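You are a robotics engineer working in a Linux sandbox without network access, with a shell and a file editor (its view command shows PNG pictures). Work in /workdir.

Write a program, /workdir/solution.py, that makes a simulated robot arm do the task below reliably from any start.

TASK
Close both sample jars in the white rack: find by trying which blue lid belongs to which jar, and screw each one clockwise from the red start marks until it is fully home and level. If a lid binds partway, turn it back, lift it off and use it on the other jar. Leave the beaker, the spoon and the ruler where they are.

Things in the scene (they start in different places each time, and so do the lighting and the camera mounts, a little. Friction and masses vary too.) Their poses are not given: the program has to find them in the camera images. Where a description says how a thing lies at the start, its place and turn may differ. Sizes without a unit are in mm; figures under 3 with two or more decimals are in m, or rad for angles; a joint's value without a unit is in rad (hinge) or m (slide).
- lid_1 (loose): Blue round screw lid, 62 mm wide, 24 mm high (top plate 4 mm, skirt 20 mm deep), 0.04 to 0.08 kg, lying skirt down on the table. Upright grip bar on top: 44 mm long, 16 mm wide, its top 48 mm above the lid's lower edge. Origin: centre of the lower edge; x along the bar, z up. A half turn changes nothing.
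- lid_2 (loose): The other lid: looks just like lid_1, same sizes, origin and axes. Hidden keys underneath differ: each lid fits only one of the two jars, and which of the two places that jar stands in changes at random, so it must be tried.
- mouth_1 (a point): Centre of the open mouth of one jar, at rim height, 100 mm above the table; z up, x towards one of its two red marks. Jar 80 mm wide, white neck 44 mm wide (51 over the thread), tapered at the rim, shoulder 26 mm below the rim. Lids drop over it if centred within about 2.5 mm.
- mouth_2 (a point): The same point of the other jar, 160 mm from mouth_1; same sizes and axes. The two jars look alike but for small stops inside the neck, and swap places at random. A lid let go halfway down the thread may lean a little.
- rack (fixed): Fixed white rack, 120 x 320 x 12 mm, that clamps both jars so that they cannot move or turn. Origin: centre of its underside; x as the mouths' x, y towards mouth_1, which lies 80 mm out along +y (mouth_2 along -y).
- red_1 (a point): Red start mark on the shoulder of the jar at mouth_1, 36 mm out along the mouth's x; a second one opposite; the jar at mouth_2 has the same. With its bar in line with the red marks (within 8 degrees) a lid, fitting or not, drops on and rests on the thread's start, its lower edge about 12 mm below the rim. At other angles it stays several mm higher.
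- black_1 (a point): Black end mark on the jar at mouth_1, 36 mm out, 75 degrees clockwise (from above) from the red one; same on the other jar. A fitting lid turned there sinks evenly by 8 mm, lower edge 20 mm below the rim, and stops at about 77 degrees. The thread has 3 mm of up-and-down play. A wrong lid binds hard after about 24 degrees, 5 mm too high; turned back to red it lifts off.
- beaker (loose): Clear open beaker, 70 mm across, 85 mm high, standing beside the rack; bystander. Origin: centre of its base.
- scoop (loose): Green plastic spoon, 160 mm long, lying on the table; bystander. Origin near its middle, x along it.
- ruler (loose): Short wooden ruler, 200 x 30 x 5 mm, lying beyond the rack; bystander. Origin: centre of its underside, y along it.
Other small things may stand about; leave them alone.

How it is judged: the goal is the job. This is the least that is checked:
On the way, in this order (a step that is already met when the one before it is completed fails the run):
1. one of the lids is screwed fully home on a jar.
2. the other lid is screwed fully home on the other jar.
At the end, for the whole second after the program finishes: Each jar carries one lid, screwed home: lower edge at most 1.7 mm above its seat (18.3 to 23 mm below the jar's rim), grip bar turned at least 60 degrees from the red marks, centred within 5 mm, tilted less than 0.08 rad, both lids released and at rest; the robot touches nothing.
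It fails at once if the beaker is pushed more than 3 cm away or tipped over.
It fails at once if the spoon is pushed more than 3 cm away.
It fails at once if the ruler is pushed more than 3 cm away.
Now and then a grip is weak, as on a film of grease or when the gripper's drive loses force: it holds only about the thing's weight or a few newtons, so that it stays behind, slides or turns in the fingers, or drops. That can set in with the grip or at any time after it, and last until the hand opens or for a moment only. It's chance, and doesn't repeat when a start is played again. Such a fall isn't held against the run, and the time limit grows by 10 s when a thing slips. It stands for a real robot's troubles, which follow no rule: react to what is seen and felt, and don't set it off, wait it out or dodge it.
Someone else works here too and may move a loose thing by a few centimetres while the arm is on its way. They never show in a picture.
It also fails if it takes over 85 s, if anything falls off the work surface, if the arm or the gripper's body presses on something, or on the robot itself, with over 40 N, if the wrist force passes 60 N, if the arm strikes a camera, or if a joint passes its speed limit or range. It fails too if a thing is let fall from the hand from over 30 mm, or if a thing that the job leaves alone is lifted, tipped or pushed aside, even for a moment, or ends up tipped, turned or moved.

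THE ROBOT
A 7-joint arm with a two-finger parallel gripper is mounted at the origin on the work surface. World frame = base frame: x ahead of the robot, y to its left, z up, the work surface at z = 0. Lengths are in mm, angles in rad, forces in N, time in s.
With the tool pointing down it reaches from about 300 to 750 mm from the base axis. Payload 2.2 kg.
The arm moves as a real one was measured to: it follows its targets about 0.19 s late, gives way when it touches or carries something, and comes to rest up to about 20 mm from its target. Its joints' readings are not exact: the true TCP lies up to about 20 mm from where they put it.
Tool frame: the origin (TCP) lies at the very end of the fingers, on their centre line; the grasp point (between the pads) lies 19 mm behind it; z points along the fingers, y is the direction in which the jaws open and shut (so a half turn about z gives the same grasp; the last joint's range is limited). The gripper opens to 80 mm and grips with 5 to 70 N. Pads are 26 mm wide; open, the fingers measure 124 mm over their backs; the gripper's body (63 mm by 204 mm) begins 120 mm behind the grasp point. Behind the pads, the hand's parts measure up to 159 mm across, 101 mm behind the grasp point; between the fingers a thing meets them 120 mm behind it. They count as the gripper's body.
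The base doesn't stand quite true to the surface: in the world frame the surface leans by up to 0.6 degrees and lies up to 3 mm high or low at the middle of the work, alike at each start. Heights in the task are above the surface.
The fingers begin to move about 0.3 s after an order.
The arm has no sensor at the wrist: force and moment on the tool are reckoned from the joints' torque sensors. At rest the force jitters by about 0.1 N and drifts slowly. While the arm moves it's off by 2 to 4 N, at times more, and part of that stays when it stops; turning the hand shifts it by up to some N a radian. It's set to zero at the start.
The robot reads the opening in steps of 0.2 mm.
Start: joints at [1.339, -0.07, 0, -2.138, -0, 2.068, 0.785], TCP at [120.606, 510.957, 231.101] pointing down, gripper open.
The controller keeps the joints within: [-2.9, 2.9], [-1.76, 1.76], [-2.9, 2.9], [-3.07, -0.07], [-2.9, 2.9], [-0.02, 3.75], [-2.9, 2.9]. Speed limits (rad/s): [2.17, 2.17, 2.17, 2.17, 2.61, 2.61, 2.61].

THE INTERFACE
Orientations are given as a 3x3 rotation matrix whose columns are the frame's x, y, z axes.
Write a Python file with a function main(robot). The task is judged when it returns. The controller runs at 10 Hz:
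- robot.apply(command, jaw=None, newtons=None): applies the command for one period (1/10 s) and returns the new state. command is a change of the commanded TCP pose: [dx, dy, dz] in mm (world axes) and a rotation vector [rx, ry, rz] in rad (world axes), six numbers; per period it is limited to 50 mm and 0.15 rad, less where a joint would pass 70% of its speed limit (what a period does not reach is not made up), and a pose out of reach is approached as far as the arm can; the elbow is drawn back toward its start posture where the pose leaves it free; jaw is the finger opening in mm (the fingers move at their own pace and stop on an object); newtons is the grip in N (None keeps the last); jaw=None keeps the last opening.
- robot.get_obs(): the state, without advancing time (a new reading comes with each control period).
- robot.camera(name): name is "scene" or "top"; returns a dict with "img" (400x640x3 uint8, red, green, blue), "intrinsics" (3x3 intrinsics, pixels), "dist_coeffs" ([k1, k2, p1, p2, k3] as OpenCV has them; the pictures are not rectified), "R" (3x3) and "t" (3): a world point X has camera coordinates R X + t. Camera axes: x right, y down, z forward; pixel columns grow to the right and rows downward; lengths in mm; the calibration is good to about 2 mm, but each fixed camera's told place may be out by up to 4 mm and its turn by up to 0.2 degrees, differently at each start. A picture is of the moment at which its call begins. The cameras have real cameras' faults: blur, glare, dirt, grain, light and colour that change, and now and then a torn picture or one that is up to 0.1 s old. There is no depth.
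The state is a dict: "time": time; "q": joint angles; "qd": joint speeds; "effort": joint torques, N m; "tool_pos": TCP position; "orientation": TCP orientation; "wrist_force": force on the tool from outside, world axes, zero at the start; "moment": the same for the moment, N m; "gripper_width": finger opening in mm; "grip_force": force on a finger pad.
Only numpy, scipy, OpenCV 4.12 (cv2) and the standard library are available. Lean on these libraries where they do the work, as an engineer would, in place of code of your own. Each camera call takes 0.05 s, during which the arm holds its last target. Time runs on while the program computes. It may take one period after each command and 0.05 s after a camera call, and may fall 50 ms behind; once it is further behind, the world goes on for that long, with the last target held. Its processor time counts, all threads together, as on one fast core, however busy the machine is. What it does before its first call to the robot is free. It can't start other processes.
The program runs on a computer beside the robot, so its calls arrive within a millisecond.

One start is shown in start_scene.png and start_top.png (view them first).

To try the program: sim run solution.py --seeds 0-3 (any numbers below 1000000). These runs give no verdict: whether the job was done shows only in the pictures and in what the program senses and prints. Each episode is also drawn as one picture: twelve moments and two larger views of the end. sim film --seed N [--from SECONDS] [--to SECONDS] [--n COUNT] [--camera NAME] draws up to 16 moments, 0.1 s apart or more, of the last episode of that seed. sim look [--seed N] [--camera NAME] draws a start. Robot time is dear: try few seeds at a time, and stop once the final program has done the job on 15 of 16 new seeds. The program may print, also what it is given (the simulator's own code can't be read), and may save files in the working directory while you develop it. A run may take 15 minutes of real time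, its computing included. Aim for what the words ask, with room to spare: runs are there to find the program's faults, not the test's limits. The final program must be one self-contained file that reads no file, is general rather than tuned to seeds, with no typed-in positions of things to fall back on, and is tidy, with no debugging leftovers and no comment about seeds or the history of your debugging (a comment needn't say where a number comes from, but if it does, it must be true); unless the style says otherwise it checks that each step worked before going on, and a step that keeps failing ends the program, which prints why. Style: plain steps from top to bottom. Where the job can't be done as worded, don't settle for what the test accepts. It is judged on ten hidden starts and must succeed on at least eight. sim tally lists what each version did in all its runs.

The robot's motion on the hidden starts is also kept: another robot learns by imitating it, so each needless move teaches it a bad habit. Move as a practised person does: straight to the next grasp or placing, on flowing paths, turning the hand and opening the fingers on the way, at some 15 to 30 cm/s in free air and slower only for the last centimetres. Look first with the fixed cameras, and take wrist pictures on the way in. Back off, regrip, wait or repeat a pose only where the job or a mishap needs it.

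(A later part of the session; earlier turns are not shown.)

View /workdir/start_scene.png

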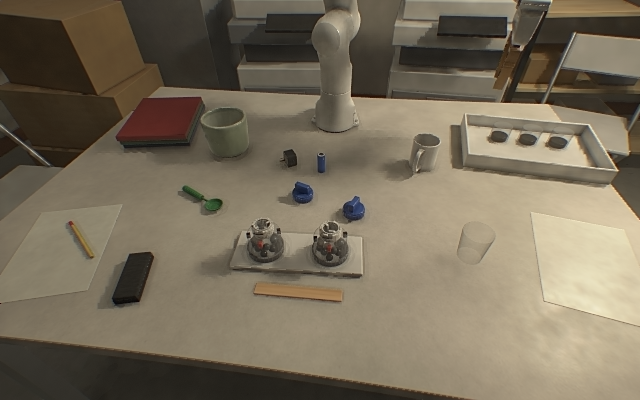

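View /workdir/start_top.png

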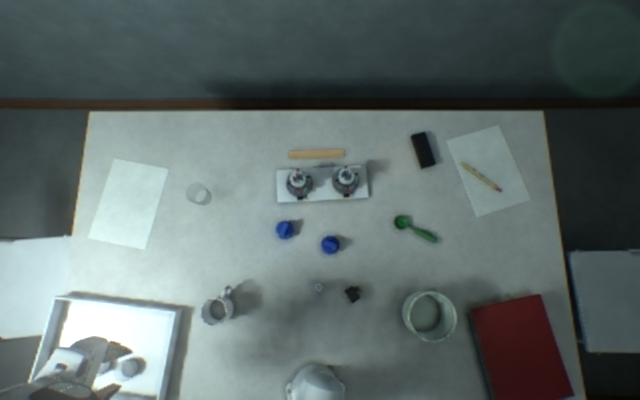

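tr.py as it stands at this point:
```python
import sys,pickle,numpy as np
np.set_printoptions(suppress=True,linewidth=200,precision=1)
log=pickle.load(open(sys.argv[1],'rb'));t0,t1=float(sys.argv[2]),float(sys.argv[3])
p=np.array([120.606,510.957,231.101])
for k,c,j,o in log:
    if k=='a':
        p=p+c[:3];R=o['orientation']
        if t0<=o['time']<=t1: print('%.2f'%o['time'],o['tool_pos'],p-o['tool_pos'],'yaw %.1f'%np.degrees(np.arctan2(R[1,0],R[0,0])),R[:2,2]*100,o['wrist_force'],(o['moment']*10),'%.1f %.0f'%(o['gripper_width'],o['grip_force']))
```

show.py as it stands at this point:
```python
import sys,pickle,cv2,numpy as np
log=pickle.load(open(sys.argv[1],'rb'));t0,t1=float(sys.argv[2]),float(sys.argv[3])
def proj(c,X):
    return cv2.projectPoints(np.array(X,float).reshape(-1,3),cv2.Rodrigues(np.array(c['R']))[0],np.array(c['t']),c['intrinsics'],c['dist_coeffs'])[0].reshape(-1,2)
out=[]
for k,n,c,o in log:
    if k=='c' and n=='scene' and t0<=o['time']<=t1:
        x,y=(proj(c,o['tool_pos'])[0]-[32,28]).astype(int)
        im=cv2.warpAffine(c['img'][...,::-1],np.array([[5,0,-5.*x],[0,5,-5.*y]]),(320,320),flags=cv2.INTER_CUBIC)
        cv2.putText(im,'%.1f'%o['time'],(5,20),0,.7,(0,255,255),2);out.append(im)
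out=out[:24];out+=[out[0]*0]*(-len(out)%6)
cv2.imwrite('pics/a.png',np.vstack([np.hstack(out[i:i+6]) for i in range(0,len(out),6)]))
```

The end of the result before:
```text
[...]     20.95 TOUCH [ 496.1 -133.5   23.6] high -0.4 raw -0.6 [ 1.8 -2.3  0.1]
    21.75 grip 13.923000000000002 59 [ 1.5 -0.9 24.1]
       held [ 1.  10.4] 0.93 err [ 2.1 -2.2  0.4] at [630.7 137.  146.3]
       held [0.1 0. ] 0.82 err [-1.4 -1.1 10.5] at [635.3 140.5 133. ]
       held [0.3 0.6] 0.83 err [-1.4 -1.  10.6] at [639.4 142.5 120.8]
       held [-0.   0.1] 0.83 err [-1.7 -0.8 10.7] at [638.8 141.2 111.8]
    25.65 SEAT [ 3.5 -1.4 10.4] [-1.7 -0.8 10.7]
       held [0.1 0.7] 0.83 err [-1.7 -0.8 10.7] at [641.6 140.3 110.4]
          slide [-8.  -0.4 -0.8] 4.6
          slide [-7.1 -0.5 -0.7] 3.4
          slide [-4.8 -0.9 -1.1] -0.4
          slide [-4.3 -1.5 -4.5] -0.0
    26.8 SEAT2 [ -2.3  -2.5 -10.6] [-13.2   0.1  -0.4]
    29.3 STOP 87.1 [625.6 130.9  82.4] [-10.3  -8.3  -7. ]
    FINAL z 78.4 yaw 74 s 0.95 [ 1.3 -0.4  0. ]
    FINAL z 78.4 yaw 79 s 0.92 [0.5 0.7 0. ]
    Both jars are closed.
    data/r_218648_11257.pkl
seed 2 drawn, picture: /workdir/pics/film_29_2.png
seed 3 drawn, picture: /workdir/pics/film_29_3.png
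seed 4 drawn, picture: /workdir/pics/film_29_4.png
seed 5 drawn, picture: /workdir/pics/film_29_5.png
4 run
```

```bash
cd /workdir; python3 tr.py data/r_218645_7125.pkl 5.6 10.6; python3 tr.py data/r_218645_7125.pkl 18.8 20.4;  python3 tr.py data/r_218657_12371.pkl 23.5 25; python3 show.py data/r_218645_7125.pkl 3 22
```

View /workdir/pics/a.png

```text
5.65 [ 408.9 -212.    25.6] [ 4.7 -3.4 -4.3] yaw -25.0 [ 2.8 -2. ] [1.9 7.1 3.2] [12.5 -0.8 -3.4] 46.1 2
5.75 [ 408.9 -212.1   25.5] [ 5.  -3.4  2.1] yaw -25.1 [ 2.9 -1.8] [1.1 7.5 4.4] [12.6  0.8 -3.6] 46.1 3
5.85 [ 409.5 -212.3   25.8] [ 4.4 -3.2  0.8] yaw -25.1 [ 3.  -1.8] [1.8 6.7 2.6] [11.1 -0.7 -3.4] 46.1 1
5.95 [ 409.9 -212.3   26. ] [ 3.8 -3.2  0.7] yaw -25.1 [ 3.1 -1.8] [1.6 6.  1.6] [ 8.8 -0.6 -3.4] 46.1 1
6.05 [ 410.1 -212.4   26. ] [ 3.5 -3.2  2. ] yaw -25.1 [ 3.2 -1.7] [2.4 6.3 0.7] [ 9.2 -2.6 -3.5] 39.8 1
6.15 [ 410.4 -212.3   26.1] [ 3.2 -3.4  2.9] yaw -25.1 [ 3.2 -1.6] [ 2.5  5.9 -0.1] [ 8.9 -2.9 -3.1] 30.3 0
6.25 [ 410.8 -212.    26.2] [ 2.7 -3.7  3.1] yaw -25.1 [ 3.3 -1.6] [2.9 6.3 0.8] [10.5 -3.5 -3.2] 20.3 1
6.35 [ 411.2 -211.7   26.2] [ 2.1 -4.2  3. ] yaw -24.9 [ 3.2 -1.7] [2.  5.  2.1] [ 8.3 -1.1 -2.5] 13.6 60
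6.45 [ 411.2 -211.7   26.2] [ 1.9 -4.4  3. ] yaw -24.7 [ 3.2 -1.7] [1.8 5.6 2.5] [ 9.3 -0.3 -2.7] 13.6 60
6.55 [ 411.3 -211.8   26.2] [ 2.4 -4.   5.3] yaw -24.7 [ 3.2 -1.7] [1.7 5.4 2.5] [ 9.2 -0.2 -2.7] 13.6 60
6.65 [ 411.5 -212.    26.3] [ 4. -3. 12.] yaw -24.6 [ 3.3 -1.7] [2.2 4.8 0.4] [ 7.8 -2.  -2.4] 13.6 60
6.75 [ 412.6 -212.7   27. ] [ 5.9 -0.9 23. ] yaw -24.3 [ 3.4 -1.9] [ 3.   5.4 -0.2] [ 8.8 -3.5 -2.7] 13.6 60
6.85 [ 415.6 -213.2   29.9] [ 7.1  2.2 37.4] yaw -23.8 [ 3.4 -2.2] [ 2.5  5.6 -2. ] [ 8.9 -3.7 -2.9] 13.6 60
6.95 [ 419.8 -211.9   37.9] [ 7.9  4.2 52.2] yaw -23.0 [ 2.9 -1.9] [ 1.7  6.1 -1.5] [ 9.6 -1.5 -3.3] 15.5 7
7.05 [ 425.9 -209.3   53.3] [ 8.   4.7 63.9] yaw -22.2 [ 2.6 -1.4] [ 2.6  6.2 -2. ] [ 9.9 -3.5 -3.2] 12.2 60
7.15 [ 433.8 -206.3   75.9] [ 6.3  4.4 68.1] yaw -21.2 [ 2.9 -1.1] [ 2.3  5.  -1.9] [ 8.4 -3.  -2.8] 12.2 60
7.25 [ 442.1 -203.1  103.6] [ 6.5  5.1 64.2] yaw -19.9 [ 3.5 -1.2] [ 3.   6.2 -1.6] [10.  -4.2 -3.1] 12.2 60
7.35 [ 449.5 -199.2  132.5] [18.3  9.4 47.1] yaw -18.6 [ 4.2 -1.5] [ 1.6  6.3 -0.4] [10.2 -1.6 -3.3] 12.2 60
7.45 [ 458.7 -193.6  157.9] [33.3 13.4 21.4] yaw -17.3 [ 4.6 -1.8] [ 0.9  5.2 -0.5] [ 8.5 -1.5 -2.5] 12.2 60
7.55 [ 472.5 -186.3  174.8] [41.4 14.   2. ] yaw -15.9 [ 4.9 -2.1] [1.3 5.9 2.2] [ 9.4 -0.5 -2.8] 12.2 60
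7.65 [ 489.4 -177.9  182. ] [43.1 12.2 -9.2] yaw -14.3 [ 4.6 -2.4] [1.  6.1 0.3] [ 9.5 -0.9 -2.5] 12.2 60
7.75 [ 508.1 -170.2  180.7] [ 38.7   9.3 -13.3] yaw -12.7 [ 3.7 -2.5] [2.4 7.1 0. ] [11.6 -2.7 -2.9] 12.2 60
7.85 [ 526.2 -164.8  173.7] [28.8  6.9 -9.4] yaw -11.6 [ 2.9 -2.5] [2.6 6.4 0.1] [10.  -2.8 -2.7] 12.2 60
7.95 [ 540.  -161.4  164.5] [14.5  4.2 -4.4] yaw -11.0 [ 2.1 -2.4] [ 3.   7.2 -0.6] [10.7 -3.8 -2.9] 12.2 60
8.10 [ 547.4 -159.4  153.2] [5.7 4.3 4.3] yaw -10.9 [ 0.9 -1.7] [ 2.1  5.2 -1.5] [ 8.5 -3.  -2.7] 12.2 60
8.20 [ 548.  -159.1  150.4] [5.  5.3 6.7] yaw -11.0 [ 0.8 -1.5] [ 2.7  6.6 -1.7] [10.6 -3.6 -3.2] 12.2 60
8.30 [ 551.3 -159.8  150.7] [3.3 7.6 1.5] yaw -11.1 [ 1.9 -1.7] [1.2 6.4 0.6] [ 9.6 -1.  -3.1] 12.2 60
8.45 [ 554.5 -158.8  148.3] [-4.3  8.8 -2.1] yaw -11.4 [ 3.4 -2.1] [ 1.6  6.  -1.1] [ 9.6 -2.2 -2.9] 12.2 60
8.55 [ 552.5 -156.7  145. ] [-5.4  7.6 -2.4] yaw -11.5 [ 3.1 -2. ] [ 3.2  5.3 -1. ] [ 8.5 -4.7 -2. ] 12.2 60
8.65 [ 549.1 -154.8  141.5] [-2.1  5.3 -1.1] yaw -11.6 [ 2.4 -1.8] [ 2.2  4.7 -0.5] [ 7.3 -2.3 -1.9] 12.2 60
8.80 [ 545.9 -153.7  138. ] [2.3 3.5 0.3] yaw -11.7 [ 1.7 -1.5] [ 2.   5.1 -0.4] [ 7.9 -2.  -2.4] 12.2 60
8.90 [ 545.6 -153.6  136.7] [4.8 2.6 1.4] yaw -11.8 [ 1.8 -1.6] [2.4 4.9 0.4] [ 7.4 -2.5 -2.1] 12.2 60
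9.00 [ 547.1 -154.   135.7] [4.1 2.8 1.5] yaw -11.8 [ 2.6 -1.8] [ 2.2  5.5 -1. ] [ 8.8 -2.7 -2.4] 12.2 60
9.15 [ 548.1 -154.3  134.5] [2.7 3.4 0.1] yaw -11.8 [ 3.2 -2. ] [2.2 6.2 0.2] [ 9.4 -2.1 -2.6] 12.2 60
9.25 [ 547.9 -154.2  133.7] [ 2.3  3.6 -1.3] yaw -11.8 [ 3.1 -1.9] [1.9 5.9 0.5] [ 9.1 -1.9 -2.6] 12.2 60
9.35 [ 547.2 -154.1  131.9] [ 3.2  3.5 -2. ] yaw -11.8 [ 2.8 -1.9] [1.3 5.4 0.1] [ 8.6 -1.4 -2.6] 12.2 60
9.50 [ 545.9 -153.7  128. ] [5.6 3.2 1.6] yaw -11.8 [ 2.1 -1.7] [ 1.8  5.5 -0.2] [ 8.7 -1.7 -2.6] 12.2 60
9.60 [ 545.9 -153.6  126.8] [7.1 2.8 3.5] yaw -11.8 [ 2.  -1.7] [1.2 5.2 1.9] [ 8.4  0.1 -2.1] 12.2 60
9.70 [ 547.4 -153.8  127.3] [6.5 2.9 2.5] yaw -11.8 [ 2.5 -1.8] [ 2.2  5.1 -0.4] [ 8.1 -2.7 -2.2] 12.2 60
9.80 [ 549.3 -154.2  127.7] [4.1 3.3 1. ] yaw -11.8 [ 3.1 -2. ] [ 2.9  4.7 -0.6] [ 7.5 -4.2 -1.8] 12.2 60
9.90 [ 549.6 -154.1  127.1] [ 2.6  3.5 -1.2] yaw -11.8 [ 3.1 -2. ] [ 2.   5.1 -0.5] [ 8.2 -2.5 -2.1] 12.2 60
10.00 [ 549.1 -153.9  125.7] [ 2.6  3.3 -0.1] yaw -11.7 [ 2.9 -1.9] [ 2.1  5.4 -1. ] [ 9.  -3.1 -2.5] 12.2 60
10.10 [ 548.8 -153.8  123.9] [ 3.1  3.1 -0.2] yaw -11.7 [ 2.7 -1.9] [ 2.9  6.3 -0.5] [ 9.6 -5.5 -2.9] 12.2 60
10.20 [ 549.3 -153.9  123. ] [ 2.8  3.1 -1.2] yaw -11.7 [ 2.8 -1.9] [2.1 6.7 0.2] [10.1 -3.2 -3.2] 12.2 60
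10.30 [ 549.8 -154.   122.3] [ 2.   3.3 -2.9] yaw -11.7 [ 2.9 -1.9] [1.  6.  2.1] [ 9.7 -0.1 -2.9] 12.2 60
10.45 [ 550.1 -154.   122. ] [ 1.1  2.9 -1. ] yaw -11.7 [ 2.9 -1.9] [0.5 5.6 2.9] [ 9.4  1.1 -2.9] 12.2 60
10.55 [ 550.1 -154.   122. ] [ 0.2  3.  -2. ] yaw -11.7 [ 2.9 -1.9] [0.7 5.6 3.2] [ 9.3  1.4 -2.8] 12.2 60
18.85 [ 548.  -153.8  114.2] [-0.6 -4.6 -6.3] yaw -21.0 [ 3.  -1.7] [0.  6.8 4.7] [11.9  2.9 -3.4] 46.1 2
18.95 [ 547.9 -153.8  114.2] [-0.3 -4.7  2.2] yaw -21.0 [ 3.  -1.7] [0.3 6.6 4.9] [11.6  2.3 -3.1] 46.1 2
19.05 [ 547.9 -153.8  114.2] [-0.3 -4.7  1.2] yaw -21.0 [ 3.  -1.7] [0.4 6.4 5.1] [11.3  2.3 -3. ] 46.1 2
19.15 [ 547.9 -153.8  114.2] [-0.2 -4.7  1.7] yaw -21.0 [ 3.  -1.7] [0.2 6.5 5. ] [11.5  2.3 -3. ] 46.1 2
19.25 [ 548.1 -153.8  114.3] [-0.3 -4.8  3.5] yaw -21.0 [ 3.1 -1.7] [2.2 7.8 4.1] [15.  -3.6 -2.7] 39.8 2
19.35 [ 548.5 -153.6  114.5] [-0.8 -5.   4.5] yaw -20.9 [ 3.2 -1.8] [0.6 5.1 2.7] [ 6.   2.2 -3.2] 30.3 1
19.45 [ 548.4 -154.2  114.6] [-0.9 -4.4  4.7] yaw -21.0 [ 3.2 -1.8] [1.8 5.9 2.3] [ 9.3 -1.8 -3. ] 20.3 1
19.55 [ 548.4 -154.3  114.6] [-0.8 -4.   4.7] yaw -21.0 [ 3.2 -1.8] [2.2 6.4 1.8] [ 9.8 -2.3 -3.4] 15.3 9
19.65 [ 548.4 -154.3  114.6] [-0.8 -4.   4.7] yaw -21.0 [ 3.2 -1.8] [2.1 6.6 1.7] [10.4 -2.2 -3.5] 15.9 1
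19.75 [ 548.4 -154.3  114.6] [-0.8 -4.   4.7] yaw -21.0 [ 3.2 -1.8] [2.2 6.7 1.9] [10.3 -2.2 -3.3] 16.1 1
19.85 [ 548.4 -154.3  114.6] [-0.4 -4.5  4. ] yaw -21.0 [ 3.2 -1.8] [2.1 6.5 1.7] [10.4 -2.1 -3.5] 16.1 1
19.95 [ 548.4 -154.3  114.6] [-0.4 -4.5  4. ] yaw -21.0 [ 3.2 -1.8] [2.  6.7 1.7] [10.6 -2.  -3.4] 16.1 1
20.05 [ 548.4 -154.3  114.6] [-0.3 -4.5  3.9] yaw -21.0 [ 3.2 -1.8] [2.1 6.6 1.6] [10.5 -2.1 -3.4] 16.1 1
20.15 [ 548.4 -154.3  114.6] [-0.2 -4.6  3.7] yaw -21.0 [ 3.2 -1.8] [2.  6.5 1.7] [10.5 -2.1 -3.5] 22.2 1
20.25 [ 548.4 -154.3  114.6] [-0.1 -4.7  5.8] yaw -21.0 [ 3.2 -1.8] [1.9 6.6 1.8] [10.5 -2.  -3.4] 31.7 1
20.35 [ 548.4 -154.3  114.6] [-0.1 -4.7 12.2] yaw -21.0 [ 3.2 -1.8] [1.9 6.6 1.7] [10.3 -2.  -3.4] 41.6 1
23.50 [ 370.6 -283.2   25.3] [ 1.4 -0.7 -5.3] yaw 36.1 [ 2.4 -2.4] [-2.9 -0.7  8. ] [ 4.4  3.4 -1.8] 46.1 3
23.60 [ 370.6 -283.2   25.2] [ 1.6 -1.2  2.6] yaw 36.0 [ 2.4 -2.3] [-3.5 -0.4  8.2] [ 4.2  5.1 -1.6] 46.1 4
23.70 [ 370.8 -283.3   25.5] [ 1.4 -1.1  1.4] yaw 36.0 [ 2.5 -2.3] [-2.5 -1.   5.7] [ 1.9  2.8 -1.6] 46.1 2
23.80 [ 370.8 -283.3   25.5] [ 1.4 -1.1  1.6] yaw 36.0 [ 2.6 -2.3] [-2.6 -1.4  5.5] [ 1.3  2.8 -1.9] 46.1 2
23.90 [ 370.9 -283.2   25.5] [ 1.4 -1.4  3.4] yaw 36.0 [ 2.6 -2.2] [-2.1 -1.4  5.9] [ 0.4  1.  -1.6] 39.8 2
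24.00 [ 371.1 -283.2   25.6] [ 1.1 -1.5  4.6] yaw 36.0 [ 2.6 -2.2] [-1.6 -1.   4.4] [ 0.2  0.8 -1.3] 30.3 2
24.10 [ 371.2 -283.1   25.5] [ 0.9 -1.7  4.9] yaw 36.0 [ 2.7 -2.2] [-2.  -0.8  2.9] [ 0.9  1.4 -1.5] 20.3 1
24.20 [ 371.3 -282.9   25.5] [ 0.7 -1.9  4.9] yaw 36.0 [ 2.7 -2.1] [-0.9 -1.4  3.5] [-0.4  0.  -1. ] 15.1 13
24.30 [ 371.3 -282.9   25.5] [ 0.7 -2.   5. ] yaw 36.0 [ 2.7 -2.1] [-0.9 -1.4  3.4] [-0.7  0.4 -1.1] 15.6 5
24.40 [ 371.3 -282.9   25.5] [ 1.5 -1.7  4.2] yaw 35.9 [ 2.7 -2. ] [-0.9 -1.8  3.3] [-0.9  0.6 -1.1] 15.8 5
24.50 [ 371.3 -282.9   25.4] [ 1.5 -1.8  4.2] yaw 35.9 [ 2.8 -2. ] [-1.  -2.   3.1] [-1.6  1.  -1.1] 15.8 5
24.60 [ 371.4 -282.9   25.4] [ 1.5 -1.8  4.1] yaw 35.9 [ 2.8 -2. ] [-1.  -2.1  3.4] [-1.8  1.  -1.1] 15.8 5
24.70 [ 371.6 -282.6   25.4] [ 1.5 -2.   3.9] yaw 35.9 [ 2.8 -1.9] [-0.8 -2.1  3. ] [-0.5  1.  -1.4] 21.9 1
24.80 [ 371.9 -282.2   25.4] [ 1.2 -2.5  3.9] yaw 36.0 [ 2.8 -1.9] [-1.3 -2.2  3.1] [-0.4  0.7 -1.7] 31.4 1
24.90 [ 372.1 -281.9   25.4] [ 0.9 -3.   6. ] yaw 36.0 [ 2.9 -1.9] [-0.9 -2.5  3.5] [-0.4  0.6 -1.4] 41.3 1
25.00 [ 372.4 -282.    25.5] [ 0.4 -3.2 12.3] yaw 36.1 [ 2.9 -1.9] [-0.8 -2.1  2.4] [-0.   0.7 -1.4] 45.4 1
```

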